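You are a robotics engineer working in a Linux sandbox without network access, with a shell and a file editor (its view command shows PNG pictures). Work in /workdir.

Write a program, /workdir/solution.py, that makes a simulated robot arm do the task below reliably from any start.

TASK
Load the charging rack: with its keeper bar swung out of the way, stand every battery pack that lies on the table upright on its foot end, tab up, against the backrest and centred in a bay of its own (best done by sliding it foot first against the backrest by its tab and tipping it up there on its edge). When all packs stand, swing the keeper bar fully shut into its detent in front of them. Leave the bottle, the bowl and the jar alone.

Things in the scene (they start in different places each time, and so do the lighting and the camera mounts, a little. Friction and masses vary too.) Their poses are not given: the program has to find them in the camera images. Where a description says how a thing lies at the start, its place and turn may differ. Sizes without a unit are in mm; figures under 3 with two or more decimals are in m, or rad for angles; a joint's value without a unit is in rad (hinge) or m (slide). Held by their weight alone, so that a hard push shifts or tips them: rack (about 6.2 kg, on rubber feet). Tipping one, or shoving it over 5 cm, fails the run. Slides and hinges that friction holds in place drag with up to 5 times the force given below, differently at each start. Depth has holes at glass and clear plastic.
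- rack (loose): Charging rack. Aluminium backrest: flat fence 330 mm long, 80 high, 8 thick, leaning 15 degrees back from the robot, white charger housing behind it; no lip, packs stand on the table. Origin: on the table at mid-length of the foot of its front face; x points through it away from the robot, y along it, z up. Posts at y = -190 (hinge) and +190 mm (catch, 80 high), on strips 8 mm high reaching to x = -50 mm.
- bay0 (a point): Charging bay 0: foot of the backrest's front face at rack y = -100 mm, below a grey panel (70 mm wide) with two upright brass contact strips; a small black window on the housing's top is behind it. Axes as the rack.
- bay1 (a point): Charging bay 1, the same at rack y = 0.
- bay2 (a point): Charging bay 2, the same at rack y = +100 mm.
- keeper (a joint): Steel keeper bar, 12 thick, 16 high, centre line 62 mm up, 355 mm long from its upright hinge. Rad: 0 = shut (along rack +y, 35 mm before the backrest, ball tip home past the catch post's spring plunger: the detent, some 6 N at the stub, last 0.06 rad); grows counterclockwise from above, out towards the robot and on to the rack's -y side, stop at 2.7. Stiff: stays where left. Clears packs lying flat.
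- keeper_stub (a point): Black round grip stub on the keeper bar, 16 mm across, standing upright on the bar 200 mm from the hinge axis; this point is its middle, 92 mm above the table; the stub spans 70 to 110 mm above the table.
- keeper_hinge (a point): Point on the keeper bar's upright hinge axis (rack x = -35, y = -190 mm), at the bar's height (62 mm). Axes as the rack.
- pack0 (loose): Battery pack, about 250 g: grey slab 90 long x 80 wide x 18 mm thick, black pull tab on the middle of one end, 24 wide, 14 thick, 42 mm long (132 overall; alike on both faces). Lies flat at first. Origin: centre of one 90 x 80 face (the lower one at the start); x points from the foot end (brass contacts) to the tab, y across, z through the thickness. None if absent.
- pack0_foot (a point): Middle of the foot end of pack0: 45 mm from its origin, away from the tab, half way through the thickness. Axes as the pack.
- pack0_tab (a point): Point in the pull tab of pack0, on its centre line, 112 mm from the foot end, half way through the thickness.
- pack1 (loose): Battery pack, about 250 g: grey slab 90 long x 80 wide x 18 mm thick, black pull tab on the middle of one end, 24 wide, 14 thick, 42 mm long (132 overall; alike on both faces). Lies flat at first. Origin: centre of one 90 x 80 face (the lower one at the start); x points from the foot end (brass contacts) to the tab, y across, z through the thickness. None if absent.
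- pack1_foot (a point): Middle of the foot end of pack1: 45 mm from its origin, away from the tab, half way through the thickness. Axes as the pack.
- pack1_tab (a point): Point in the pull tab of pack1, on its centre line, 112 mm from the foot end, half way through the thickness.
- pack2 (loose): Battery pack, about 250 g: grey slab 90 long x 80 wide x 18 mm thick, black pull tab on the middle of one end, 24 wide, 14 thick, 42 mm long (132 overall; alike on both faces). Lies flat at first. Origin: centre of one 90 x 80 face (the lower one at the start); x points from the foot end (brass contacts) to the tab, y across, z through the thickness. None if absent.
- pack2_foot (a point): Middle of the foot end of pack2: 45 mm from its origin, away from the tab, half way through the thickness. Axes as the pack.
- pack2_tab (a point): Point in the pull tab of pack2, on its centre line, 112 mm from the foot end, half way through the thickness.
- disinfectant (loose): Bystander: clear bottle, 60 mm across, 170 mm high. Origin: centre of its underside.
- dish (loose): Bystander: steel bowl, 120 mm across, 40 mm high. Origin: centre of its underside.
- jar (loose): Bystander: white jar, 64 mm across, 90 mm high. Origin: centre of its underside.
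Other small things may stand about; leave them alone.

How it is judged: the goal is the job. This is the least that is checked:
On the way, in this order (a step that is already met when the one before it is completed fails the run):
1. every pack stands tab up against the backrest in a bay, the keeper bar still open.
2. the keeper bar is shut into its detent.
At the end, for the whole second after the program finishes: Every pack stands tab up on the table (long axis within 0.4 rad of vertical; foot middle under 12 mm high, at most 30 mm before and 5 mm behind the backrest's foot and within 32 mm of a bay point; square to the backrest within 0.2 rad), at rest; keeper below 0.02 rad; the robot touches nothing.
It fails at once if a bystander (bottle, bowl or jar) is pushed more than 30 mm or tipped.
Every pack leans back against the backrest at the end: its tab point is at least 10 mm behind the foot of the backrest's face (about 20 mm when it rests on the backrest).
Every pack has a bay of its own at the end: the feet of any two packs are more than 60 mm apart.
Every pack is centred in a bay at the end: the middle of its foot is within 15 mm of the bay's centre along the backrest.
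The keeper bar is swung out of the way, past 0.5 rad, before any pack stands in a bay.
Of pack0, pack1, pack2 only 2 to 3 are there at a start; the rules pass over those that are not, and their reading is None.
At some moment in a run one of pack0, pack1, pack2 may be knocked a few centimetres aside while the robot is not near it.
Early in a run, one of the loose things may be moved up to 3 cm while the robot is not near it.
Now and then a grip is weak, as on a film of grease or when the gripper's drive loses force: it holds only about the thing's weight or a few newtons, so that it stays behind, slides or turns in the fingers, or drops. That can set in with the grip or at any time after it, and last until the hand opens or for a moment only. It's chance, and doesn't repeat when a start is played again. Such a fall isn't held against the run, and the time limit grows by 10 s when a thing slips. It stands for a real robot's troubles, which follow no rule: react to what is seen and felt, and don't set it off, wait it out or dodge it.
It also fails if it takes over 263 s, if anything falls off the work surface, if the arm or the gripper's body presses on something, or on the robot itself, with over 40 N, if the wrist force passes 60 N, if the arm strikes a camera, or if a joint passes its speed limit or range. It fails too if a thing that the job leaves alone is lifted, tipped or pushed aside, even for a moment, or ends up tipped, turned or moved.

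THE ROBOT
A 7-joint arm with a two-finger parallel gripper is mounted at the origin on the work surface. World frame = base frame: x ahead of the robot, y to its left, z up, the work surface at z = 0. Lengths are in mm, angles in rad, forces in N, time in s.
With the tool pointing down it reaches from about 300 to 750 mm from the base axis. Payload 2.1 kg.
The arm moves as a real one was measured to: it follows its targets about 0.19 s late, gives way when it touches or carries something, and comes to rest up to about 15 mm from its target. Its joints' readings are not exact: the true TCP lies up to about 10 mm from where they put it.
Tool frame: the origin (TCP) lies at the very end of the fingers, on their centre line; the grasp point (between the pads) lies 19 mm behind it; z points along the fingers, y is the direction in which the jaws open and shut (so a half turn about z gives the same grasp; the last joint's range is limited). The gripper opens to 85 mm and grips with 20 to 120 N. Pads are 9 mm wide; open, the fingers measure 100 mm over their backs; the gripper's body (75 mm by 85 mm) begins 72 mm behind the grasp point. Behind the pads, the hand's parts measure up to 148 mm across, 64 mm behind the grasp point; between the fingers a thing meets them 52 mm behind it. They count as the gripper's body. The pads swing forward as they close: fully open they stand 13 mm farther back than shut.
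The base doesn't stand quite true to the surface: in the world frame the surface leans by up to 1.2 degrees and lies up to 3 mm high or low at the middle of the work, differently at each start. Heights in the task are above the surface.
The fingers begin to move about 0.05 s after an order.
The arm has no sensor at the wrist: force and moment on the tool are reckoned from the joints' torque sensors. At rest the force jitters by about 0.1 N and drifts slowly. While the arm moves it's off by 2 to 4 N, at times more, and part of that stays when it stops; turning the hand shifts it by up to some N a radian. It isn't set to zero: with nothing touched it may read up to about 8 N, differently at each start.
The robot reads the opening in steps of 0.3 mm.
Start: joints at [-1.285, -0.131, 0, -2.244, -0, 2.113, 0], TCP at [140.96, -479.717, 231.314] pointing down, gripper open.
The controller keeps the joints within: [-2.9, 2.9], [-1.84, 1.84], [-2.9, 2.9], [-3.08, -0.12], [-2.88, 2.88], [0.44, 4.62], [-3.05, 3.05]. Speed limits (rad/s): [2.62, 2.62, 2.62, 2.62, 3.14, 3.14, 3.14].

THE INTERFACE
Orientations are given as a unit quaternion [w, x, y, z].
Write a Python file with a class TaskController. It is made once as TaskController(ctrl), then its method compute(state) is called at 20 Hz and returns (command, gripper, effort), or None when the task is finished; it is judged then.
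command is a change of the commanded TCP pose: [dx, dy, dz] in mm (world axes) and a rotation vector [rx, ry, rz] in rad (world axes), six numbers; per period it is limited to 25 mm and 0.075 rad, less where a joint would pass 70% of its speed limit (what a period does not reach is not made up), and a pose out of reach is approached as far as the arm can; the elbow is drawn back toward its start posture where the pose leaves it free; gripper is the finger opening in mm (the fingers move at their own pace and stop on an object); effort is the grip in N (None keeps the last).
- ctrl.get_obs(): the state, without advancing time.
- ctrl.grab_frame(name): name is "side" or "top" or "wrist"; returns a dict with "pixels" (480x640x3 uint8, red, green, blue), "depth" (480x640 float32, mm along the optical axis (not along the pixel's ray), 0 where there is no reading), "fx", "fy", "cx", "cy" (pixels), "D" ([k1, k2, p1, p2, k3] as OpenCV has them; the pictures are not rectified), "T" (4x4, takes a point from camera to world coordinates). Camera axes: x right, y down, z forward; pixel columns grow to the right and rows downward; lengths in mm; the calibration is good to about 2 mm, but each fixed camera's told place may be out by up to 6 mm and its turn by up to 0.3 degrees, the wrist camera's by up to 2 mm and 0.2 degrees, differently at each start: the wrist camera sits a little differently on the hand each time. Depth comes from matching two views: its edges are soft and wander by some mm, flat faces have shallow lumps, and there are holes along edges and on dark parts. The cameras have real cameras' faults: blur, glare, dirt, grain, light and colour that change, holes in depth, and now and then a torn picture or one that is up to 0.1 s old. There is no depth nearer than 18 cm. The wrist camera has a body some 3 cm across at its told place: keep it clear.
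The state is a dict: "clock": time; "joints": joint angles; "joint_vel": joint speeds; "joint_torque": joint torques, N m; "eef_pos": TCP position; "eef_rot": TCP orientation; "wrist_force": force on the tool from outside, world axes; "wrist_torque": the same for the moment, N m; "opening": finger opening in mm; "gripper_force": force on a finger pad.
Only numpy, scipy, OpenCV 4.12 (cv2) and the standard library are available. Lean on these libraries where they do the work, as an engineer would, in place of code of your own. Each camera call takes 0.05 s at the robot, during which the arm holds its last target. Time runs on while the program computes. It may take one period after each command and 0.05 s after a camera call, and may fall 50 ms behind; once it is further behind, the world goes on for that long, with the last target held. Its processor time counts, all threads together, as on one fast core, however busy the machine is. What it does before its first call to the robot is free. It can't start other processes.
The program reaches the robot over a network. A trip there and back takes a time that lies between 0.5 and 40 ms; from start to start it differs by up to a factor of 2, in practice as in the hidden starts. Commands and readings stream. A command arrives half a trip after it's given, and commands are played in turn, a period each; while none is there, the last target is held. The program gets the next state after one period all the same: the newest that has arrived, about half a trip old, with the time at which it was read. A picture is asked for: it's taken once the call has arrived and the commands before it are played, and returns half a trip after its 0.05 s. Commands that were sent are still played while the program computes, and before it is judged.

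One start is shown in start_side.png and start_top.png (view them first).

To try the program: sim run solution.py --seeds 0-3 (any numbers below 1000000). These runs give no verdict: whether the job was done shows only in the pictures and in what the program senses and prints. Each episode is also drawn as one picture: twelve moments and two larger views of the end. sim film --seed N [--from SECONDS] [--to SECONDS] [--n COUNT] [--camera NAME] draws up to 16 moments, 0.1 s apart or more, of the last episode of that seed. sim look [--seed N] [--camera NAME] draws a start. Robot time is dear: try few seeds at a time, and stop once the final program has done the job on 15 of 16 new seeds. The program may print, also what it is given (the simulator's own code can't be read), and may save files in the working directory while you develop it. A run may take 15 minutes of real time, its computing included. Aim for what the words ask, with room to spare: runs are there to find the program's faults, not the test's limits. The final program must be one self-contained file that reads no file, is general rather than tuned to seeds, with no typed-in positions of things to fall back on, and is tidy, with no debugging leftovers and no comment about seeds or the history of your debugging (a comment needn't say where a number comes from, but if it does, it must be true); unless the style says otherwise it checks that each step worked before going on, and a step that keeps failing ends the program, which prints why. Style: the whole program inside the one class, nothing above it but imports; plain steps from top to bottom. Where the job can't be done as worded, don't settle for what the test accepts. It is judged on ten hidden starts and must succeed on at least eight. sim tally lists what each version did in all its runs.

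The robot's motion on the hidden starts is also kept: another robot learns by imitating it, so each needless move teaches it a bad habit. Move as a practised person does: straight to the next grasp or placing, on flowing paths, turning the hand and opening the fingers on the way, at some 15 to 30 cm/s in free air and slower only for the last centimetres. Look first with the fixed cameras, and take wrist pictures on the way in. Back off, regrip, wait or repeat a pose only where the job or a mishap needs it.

View /workdir/start_side.png

View /workdir/start_top.png

```bash
cd /workdir; ls -la; sim --help; sim run --help; sim film --help; sim look --help; python3 -V; nproc
```

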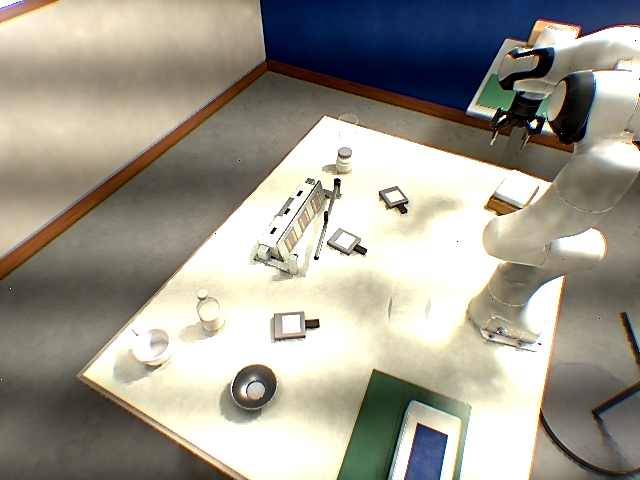

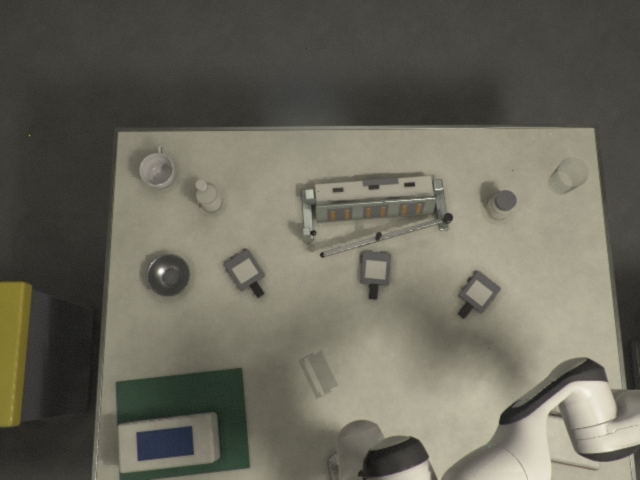

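```text
total 736
drwxr-xr-x  3 agent agent   4096 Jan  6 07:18 .
drwxr-xr-x 23 root  root    4096 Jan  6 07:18 ..
drwxr-xr-x  2 agent agent   4096 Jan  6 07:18 pics
-rw-r--r--  1 agent agent 381257 Jan  1  1970 start_side.png
-rw-r--r--  1 agent agent 355401 Jan  1  1970 start_top.png
usage: sim [-h] {run,look,film,tally} ...

positional arguments:
  {run,look,film,tally}

options:
  -h, --help            show this help message and exit
usage: sim run [-h] [--seeds SEEDS] [--film] program

positional arguments:
  program

options:
  -h, --help     show this help message and exit
  --seeds SEEDS
  --film
usage: sim film [-h] [--seed SEED] [--from START] [--to STOP] [--n N]
                [--camera CAMERA]

options:
  -h, --help       show this help message and exit
  --seed SEED
  --from START
  --to STOP
  --n N
  --camera CAMERA
usage: sim look [-h] [--seed SEED] [--camera CAMERA]

options:
  -h, --help       show this help message and exit
  --seed SEED
  --camera CAMERA
Python 3.13.15
4
```

```bash
cd /workdir; for s in 0 1 2 3 4 5; do sim look --seed $s --camera top; done; sim look --seed 0 --camera wrist; sim look --seed 0; ls pics; sim tally; python3 -c "import matplotlib; print(1)"; python3 -c "import cv2,scipy,numpy;print(cv2.__version__,scipy.__version__,numpy.__version__)"
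```

```text
picture: /workdir/pics/look_1.png
picture: /workdir/pics/look_2.png
picture: /workdir/pics/look_3.png
picture: /workdir/pics/look_4.png
picture: /workdir/pics/look_5.png
picture: /workdir/pics/look_6.png
picture: /workdir/pics/look_7.png
picture: /workdir/pics/look_8.png
look_1.png
look_2.png
look_3.png
look_4.png
look_5.png
look_6.png
look_7.png
look_8.png
no runs yet
4.12.0 1.16.1 2.3.5
Traceback (most recent call last):
  File "<string>", line 1, in <module>
    import matplotlib; print(1)
    ^^^^^^^^^^^^^^^^^
ModuleNotFoundError: No module named 'matplotlib'
```

```bash
cd /workdir; python3 -c "
import cv2,numpy as np
I=[cv2.imread(f'pics/look_{i}.png') for i in range(1,9)]
print([i.shape for i in I])
I=[cv2.resize(i,(640,480)) for i in I]
cv2.imwrite('m.png',np.vstack([np.hstack(I[0:3]),np.hstack(I[3:6]),np.hstack(I[6:8]+[I[0]*0])]))"
```

View /workdir/m.png

```text
[(480, 640, 3), (480, 640, 3), (480, 640, 3), (480, 640, 3), (480, 640, 3), (480, 640, 3), (480, 640, 3), (480, 640, 3)]
```

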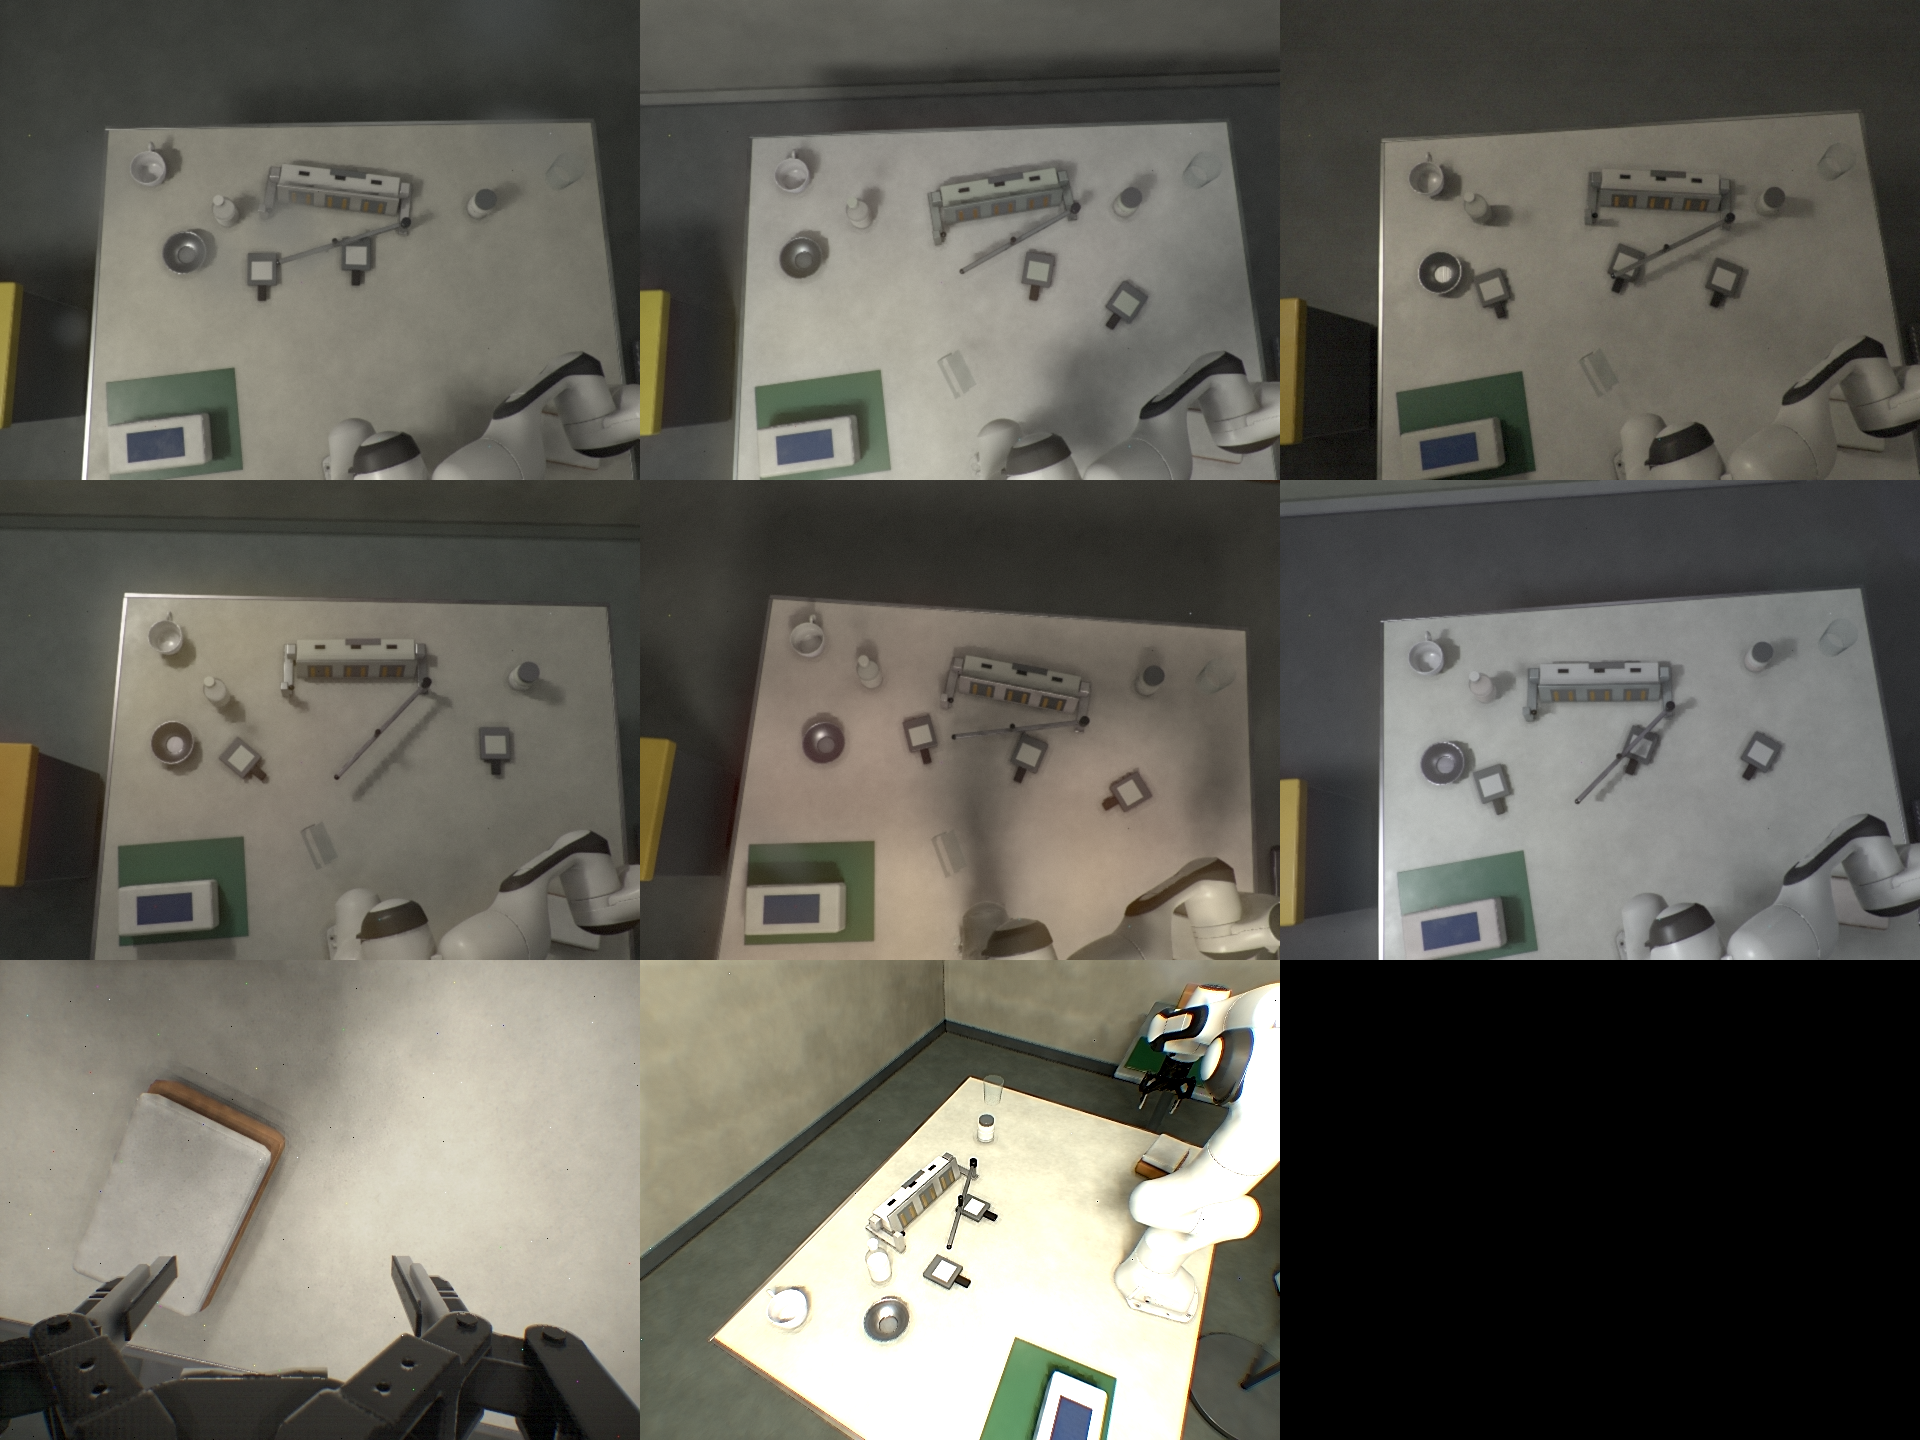

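```bash
cd /workdir; mkdir -p data; cat > grab.py <<'E'
import pickle, time, numpy as np
class TaskController:
    def __init__(s, ctrl): s.c=ctrl
    def compute(s, st):
        d={'st':st}
        for n in ('top','side','wrist'): d[n]=s.c.grab_frame(n)
        d['top2']=s.c.grab_frame('top')
        d['st2']=s.c.get_obs()
        import os
        f='/workdir/data/g_%d.pkl'%time.time_ns()
        pickle.dump(d,open(f,'wb')); print(f)
        return None
E
time sim run grab.py --seeds 0-11; ls data; python3 -c "
import pickle,glob,numpy as np
np.set_printoptions(precision=3,suppress=True)
d=pickle.load(open(sorted(glob.glob('data/g_*'))[0],'rb'))
print(d['st'],d['st2']['clock'])
for n in ('top','side','wrist'): print(n,{k:v for k,v in d[n].items() if k not in('pixels','depth')})
"
```

```text
seed 0: ran (1.66 s)
  peaks (forces smoothed over 0.04 s; joint_speed as a share of its limit): {'wrist_N': 0.05, 'joint_speed': 0.0}
  printed:
    /workdir/data/g_1799220003295772065.pkl
seed 1: ran (1.66 s)
  peaks (forces smoothed over 0.04 s; joint_speed as a share of its limit): {'wrist_N': 0.05, 'joint_speed': 0.0}
  printed:
    /workdir/data/g_1799220003586769884.pkl
seed 2: ran (1.64 s)
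  peaks (forces smoothed over 0.04 s; joint_speed as a share of its limit): {'wrist_N': 0.05, 'joint_speed': 0.0}
  printed:
    /workdir/data/g_1799220003333159125.pkl
seed 3: ran (1.66 s)
  peaks (forces smoothed over 0.04 s; joint_speed as a share of its limit): {'wrist_N': 0.05, 'joint_speed': 0.0}
  printed:
    /workdir/data/g_1799220003204313058.pkl
seed 4: ran (1.63 s)
  peaks (forces smoothed over 0.04 s; joint_speed as a share of its limit): {'wrist_N': 0.05, 'joint_speed': 0.0}
  printed:
    /workdir/data/g_1799220009298541952.pkl
seed 5: ran (1.66 s)
  peaks (forces smoothed over 0.04 s; joint_speed as a share of its limit): {'wrist_N': 0.08, 'joint_speed': 0.0}
  printed:
    /workdir/data/g_1799220009111783045.pkl
seed 6: ran (1.66 s)
  peaks (forces smoothed over 0.04 s; joint_speed as a share of its limit): {'wrist_N': 0.05, 'joint_speed': 0.0}
  printed:
    /workdir/data/g_1799220012237196964.pkl
seed 7: ran (1.66 s)
  peaks (forces smoothed over 0.04 s; joint_speed as a share of its limit): {'wrist_N': 0.07, 'joint_speed': 0.0}
  printed:
    /workdir/data/g_1799220011923058132.pkl
seed 8: ran (1.61 s)
  peaks (forces smoothed over 0.04 s; joint_speed as a share of its limit): {'wrist_N': 0.04, 'joint_speed': 0.0}
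  printed:
    /workdir/data/g_1799220016618997343.pkl
seed 9: ran (1.62 s)
  peaks (forces smoothed over 0.04 s; joint_speed as a share of its limit): {'wrist_N': 0.04, 'joint_speed': 0.0}
  printed:
    /workdir/data/g_1799220018024932831.pkl
seed 10: ran (1.63 s)
  peaks (forces smoothed over 0.04 s; joint_speed as a share of its limit): {'wrist_N': 0.05, 'joint_speed': 0.0}
  printed:
    /workdir/data/g_1799220019891307904.pkl
seed 11: ran (1.66 s)
  peaks (forces smoothed over 0.04 s; joint_speed as a share of its limit): {'wrist_N': 0.06, 'joint_speed': 0.0}
  printed:
    /workdir/data/g_1799220020345207290.pkl
12 run
g_1799220003204313058.pkl
g_1799220003295772065.pkl
g_1799220003333159125.pkl
g_1799220003586769884.pkl
g_1799220009111783045.pkl
g_1799220009298541952.pkl
g_1799220011923058132.pkl
g_1799220012237196964.pkl
g_1799220016618997343.pkl
g_1799220018024932831.pkl
g_1799220019891307904.pkl
g_1799220020345207290.pkl
{'clock': 0.0, 'joints': array([-1.285, -0.131, -0.   , -2.247,  0.   ,  2.112,  0.   ]), 'joint_vel': array([ 0.   ,  0.002, -0.001, -0.002,  0.   , -0.002,  0.   ]), 'joint_torque': array([ -1.444, -25.958,  -1.632,  22.923,   0.549,   2.356,   0.153]), 'eef_pos': array([ 140.578, -478.337,  229.813]), 'eef_rot': array([-0.001,  0.801, -0.599, -0.001]), 'wrist_force': array([1.58 , 0.589, 1.311]), 'wrist_torque': array([-0.016, -0.109,  0.059]), 'gripper_force': 0.0, 'opening': 85.525} 0.3417
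top {'fx': 614.5333333333333, 'fy': 614.5333333333333, 'cx': 326.0333333333333, 'cy': 254.4333333333333, 'D': array([-0.006,  0.   ,  0.   ,  0.   ,  0.   ]), 'T': array([[   0.023,   -0.977,    0.213,  165.451],
       [  -1.   ,   -0.021,    0.012,   80.806],
       [  -0.007,   -0.213,   -0.977, 1676.117],
       [   0.   ,    0.   ,    0.   ,    1.   ]])}
side {'fx': 399.1, 'fy': 399.1, 'cx': 322.9, 'cy': 250.5, 'D': array([0.028, 0.   , 0.   , 0.   , 0.   ]), 'T': array([[  -0.884,   -0.344,    0.317,  134.536],
       [  -0.468,    0.667,   -0.58 ,  775.565],
       [  -0.012,   -0.661,   -0.75 , 1007.385],
       [   0.   ,    0.   ,    0.   ,    1.   ]])}
wrist {'fx': 422.9333333333333, 'fy': 422.9333333333333, 'cx': 319.09999999999997, 'cy': 233.36666666666667, 'D': array([0.023, 0.   , 0.   , 0.   , 0.   ]), 'T': array([[   0.96 ,    0.273,    0.067,  136.116],
       [   0.281,   -0.933,   -0.226, -410.372],
       [   0.001,    0.236,   -0.972,  401.683],
       [   0.   ,    0.   ,    0.   ,    1.   ]])}

real	0m25.246s
user	0m0.042s
sys	0m0.008s
```

```bash
cd /workdir; ls -la data/run; i=0; for n in 3295772065 3586769884 3333159125 3204313058 9298541952 9111783045; do mv data/g_179922000$n.pkl data/s$i.pkl; i=$((i+1)); done; for n in 12237196964 11923058132 16618997343 18024932831 19891307904 20345207290; do mv data/g_17992200$n.pkl data/s$i.pkl; i=$((i+1)); done
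cat > u.py <<'E'
import pickle,numpy as np,cv2
from scipy.spatial.transform import Rotation as Rot
np.set_printoptions(precision=3,suppress=True,linewidth=160)
def load(i): return pickle.load(open(f'/workdir/data/s{i}.pkl','rb'))
def cloud(f):
    v,u=np.mgrid[:480,:640]
    K=np.array([[f['fx'],0,f['cx']],[0,f['fy'],f['cy']],[0,0,1]])
    n=cv2.undistortPoints(np.stack([u,v],-1).reshape(-1,1,2).astype(np.float32),K,f['D']).reshape(480,640,2)
    d=f['depth'][...,None]
    P=np.concatenate([n*d,d],-1)@f['T'][:3,:3].T+f['T'][:3,3]
    P[f['depth']==0]=np.nan
    return P
def plane(P):
    Q=P[(P[...,0]>200)&(P[...,0]<750)&(abs(P[...,1])<450)&(abs(P[...,2])<40)]
    A=np.c_[Q[:,:2],np.ones(len(Q))];m=np.ones(len(Q),bool)
    for t in (10,6,4,3,3):
        c=np.linalg.lstsq(A[m],Q[m,2],rcond=None)[0]; m=abs(A@c-Q[:,2])<t
    return c,np.std((A@c-Q[:,2])[m])
def hcol(h,lo=-10,hi=110):
    im=cv2.applyColorMap(np.clip((np.nan_to_num(h)-lo)/(hi-lo)*255,0,255).astype(np.uint8),cv2.COLORMAP_TURBO); im[np.isnan(h)]=0; return im
E
python3 -c "
from u import *
rows=[]
for i in range(12):
    d=load(i);row=[]
    for n in('top','side'):
        P=cloud(d[n]);c,s=plane(P);print(i,n,c*[1000,1000,1],c@[500,0,1],s)
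        h=P[...,2]-P[...,:2]@c[:2]-c[2]
        sl=np.s_[140:350,170:530] if n=='top' else np.s_[160:370,150:510]
        row+=[cv2.resize(x[sl],None,fx=2.5,fy=2.5,interpolation=cv2.INTER_CUBIC) for x in (d[n]['pixels'][...,::-1],hcol(h))]
    rows.append(row)
    st=d['st'];R=Rot.from_quat(st['eef_rot'],scalar_first=True).as_matrix();T=d['wrist']['T']
    if i<2:print(R.T@T[:3,:3],R.T@(T[:3,3]-st['eef_pos']))
cv2.imwrite('m.png',np.vstack([np.hstack(rows[2][:2]),np.hstack(rows[2][2:]),np.hstack(rows[5][:2])]))
"
```

View /workdir/m.png

```text
0 top [-0.049 13.457  4.124] 4.099608969969996 1.6856539985826038
0 side [-6.8   13.247 -0.46 ] -3.859979893266643 1.6154706004459003
[[ 0.001  0.971  0.239]
 [-1.     0.001 -0.   ]
 [-0.001 -0.239  0.971]] [ -67.054  -14.883 -171.637]
1 top [-16.784   4.349   6.401] -1.9915979137971407 1.6949432590644213
1 side [-17.749  -2.477   8.439] -0.4351980785657279 1.6148392866191166
[[ 0.001  0.971  0.239]
 [-1.     0.001 -0.   ]
 [-0.001 -0.239  0.971]] [ -67.055  -14.886 -171.643]
2 top [ 9.053 13.533 -3.649] 0.8773098845960572 1.6944861754215672
2 side [ 8.002 16.621 -9.448] -5.447100405432526 1.624071455783388
3 top [ 18.695   2.792 -14.721] -5.373109253003621 1.6986855537797587
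3 side [20.972  0.977 -8.327] 2.159582242906154 1.6194698930844116
4 top [-9.964 -4.327  6.119] 1.1369466775845245 1.695389646443859
4 side [-12.868  -0.095   3.886] -2.5479256577071987 1.6154815936350804
5 top [ 2.473 19.225 -5.342] -4.1053064687021585 1.7051309284417602
5 side [-0.896 20.686 -2.523] -2.971076960655143 1.6246645100852475
6 top [-12.143  -0.577   5.002] -1.0695443935068099 1.688427403080632
6 side [-12.201   2.592  12.679] 6.577888740184208 1.6198705488860936
7 top [13.32  16.453 -5.971] 0.6888245995426932 1.701061559642387
7 side [10.174 16.227 -2.011] 3.076444203216524 1.6185887720125993
8 top [-6.484 -1.885  5.285] 2.042985543539336 1.6928557307035503
8 side [-8.895 -3.581  6.27 ] 1.8231965650177102 1.622393901385329
9 top [-10.229  -6.835   6.125] 1.010868292657518 1.6910581792254233
9 side [-17.328  -2.787  -3.936] -12.599868342480345 1.6220397208041204
10 top [-14.753  10.533   8.432] 1.055030137838024 1.6931972362649348
10 side [-15.817  10.759  10.545] 2.6370426883093616 1.6181110244868868
11 top [10.677 -7.639 -7.905] -2.566665427099884 1.6972212440537626
11 side [ 6.46  -5.06  -4.729] -1.4992546897610644 1.6156028393277184
ls: cannot access 'data/run': No such file or directory
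```

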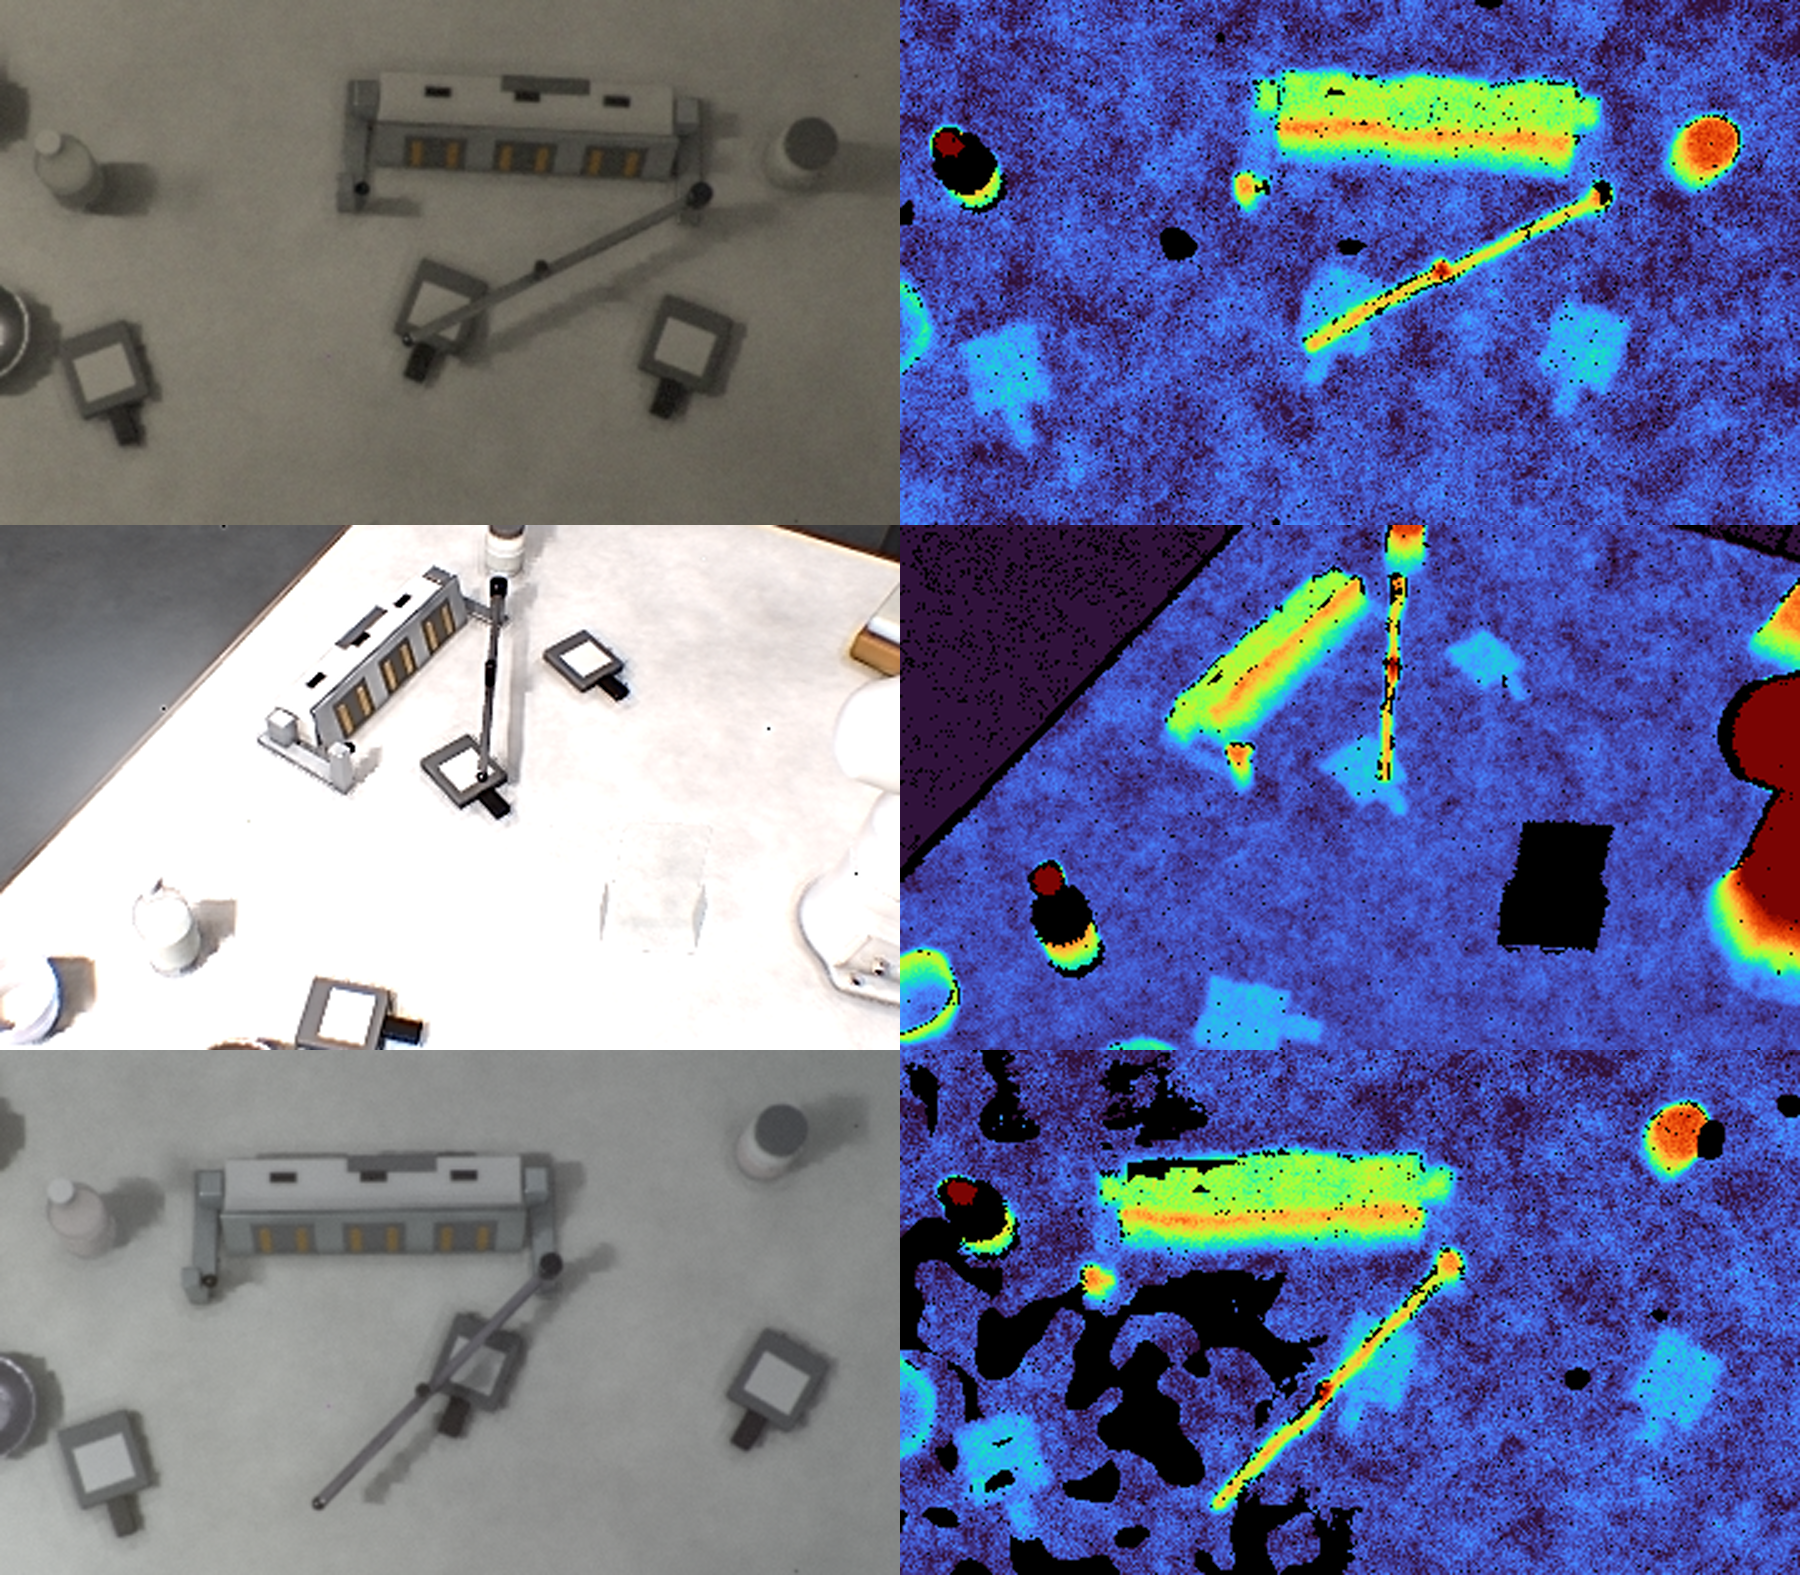

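```bash
cd /workdir; cat >> u.py <<'E'
def proj(f,P):
    c=(P-f['T'][:3,3])@f['T'][:3,:3]; n=c[...,:2]/c[...,2:]; n=n*(1+f['D'][0]*(n**2).sum(-1,keepdims=True))
    return (n*[f['fx'],f['fy']]+[f['cx'],f['cy']]).astype(np.float32)
def ortho(f,c,h,xr=(850,100),yr=(600,-600),s=2):
    x,y=np.meshgrid(np.arange(xr[0],xr[1],-s),np.arange(yr[0],yr[1],-s),indexing='ij')
    uv=proj(f,np.stack([x,y,c[0]*x+c[1]*y+c[2]+h],-1))
    return cv2.remap(f['pixels'],uv,None,cv2.INTER_CUBIC)
E
python3 -c "
from u import *
I=[]
for i in range(12):
    f=load(i)['top'];c,_=plane(cloud(f));im=ortho(f,c,18)[...,::-1].copy()
    im=np.clip(im*(170/np.median(im)),0,255).astype(np.uint8)
    for x in range(200,850,100): cv2.line(im,(0,(850-x)//2),(8,(850-x)//2),(0,0,255));cv2.putText(im,str(x),(8,(850-x)//2),0,.35,(0,0,255))
    for y in range(-500,600,100): cv2.line(im,((600-y)//2,0),((600-y)//2,8),(0,0,255));cv2.putText(im,str(y),((600-y)//2-10,20),0,.35,(0,0,255))
    I.append(im)
cv2.imwrite('m.png',np.vstack([np.hstack(I[k:k+3]) for k in range(0,12,3)]))
I=[]
for i in (2,3,4,7):
  d=load(i)
  for n,sl in(('top',np.s_[320:420,270:370]),('side',np.s_[250:350,360:460])):
    f=d[n];P=cloud(f)
    I.append(np.vstack([cv2.resize(x[sl],None,fx=2.4,fy=2.4,interpolation=cv2.INTER_CUBIC) for x in (f['pixels'][...,::-1],hcol(P[...,2]))]))
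cv2.imwrite('m2.png',np.hstack(I))
"
```

View /workdir/m.png

View /workdir/m2.png

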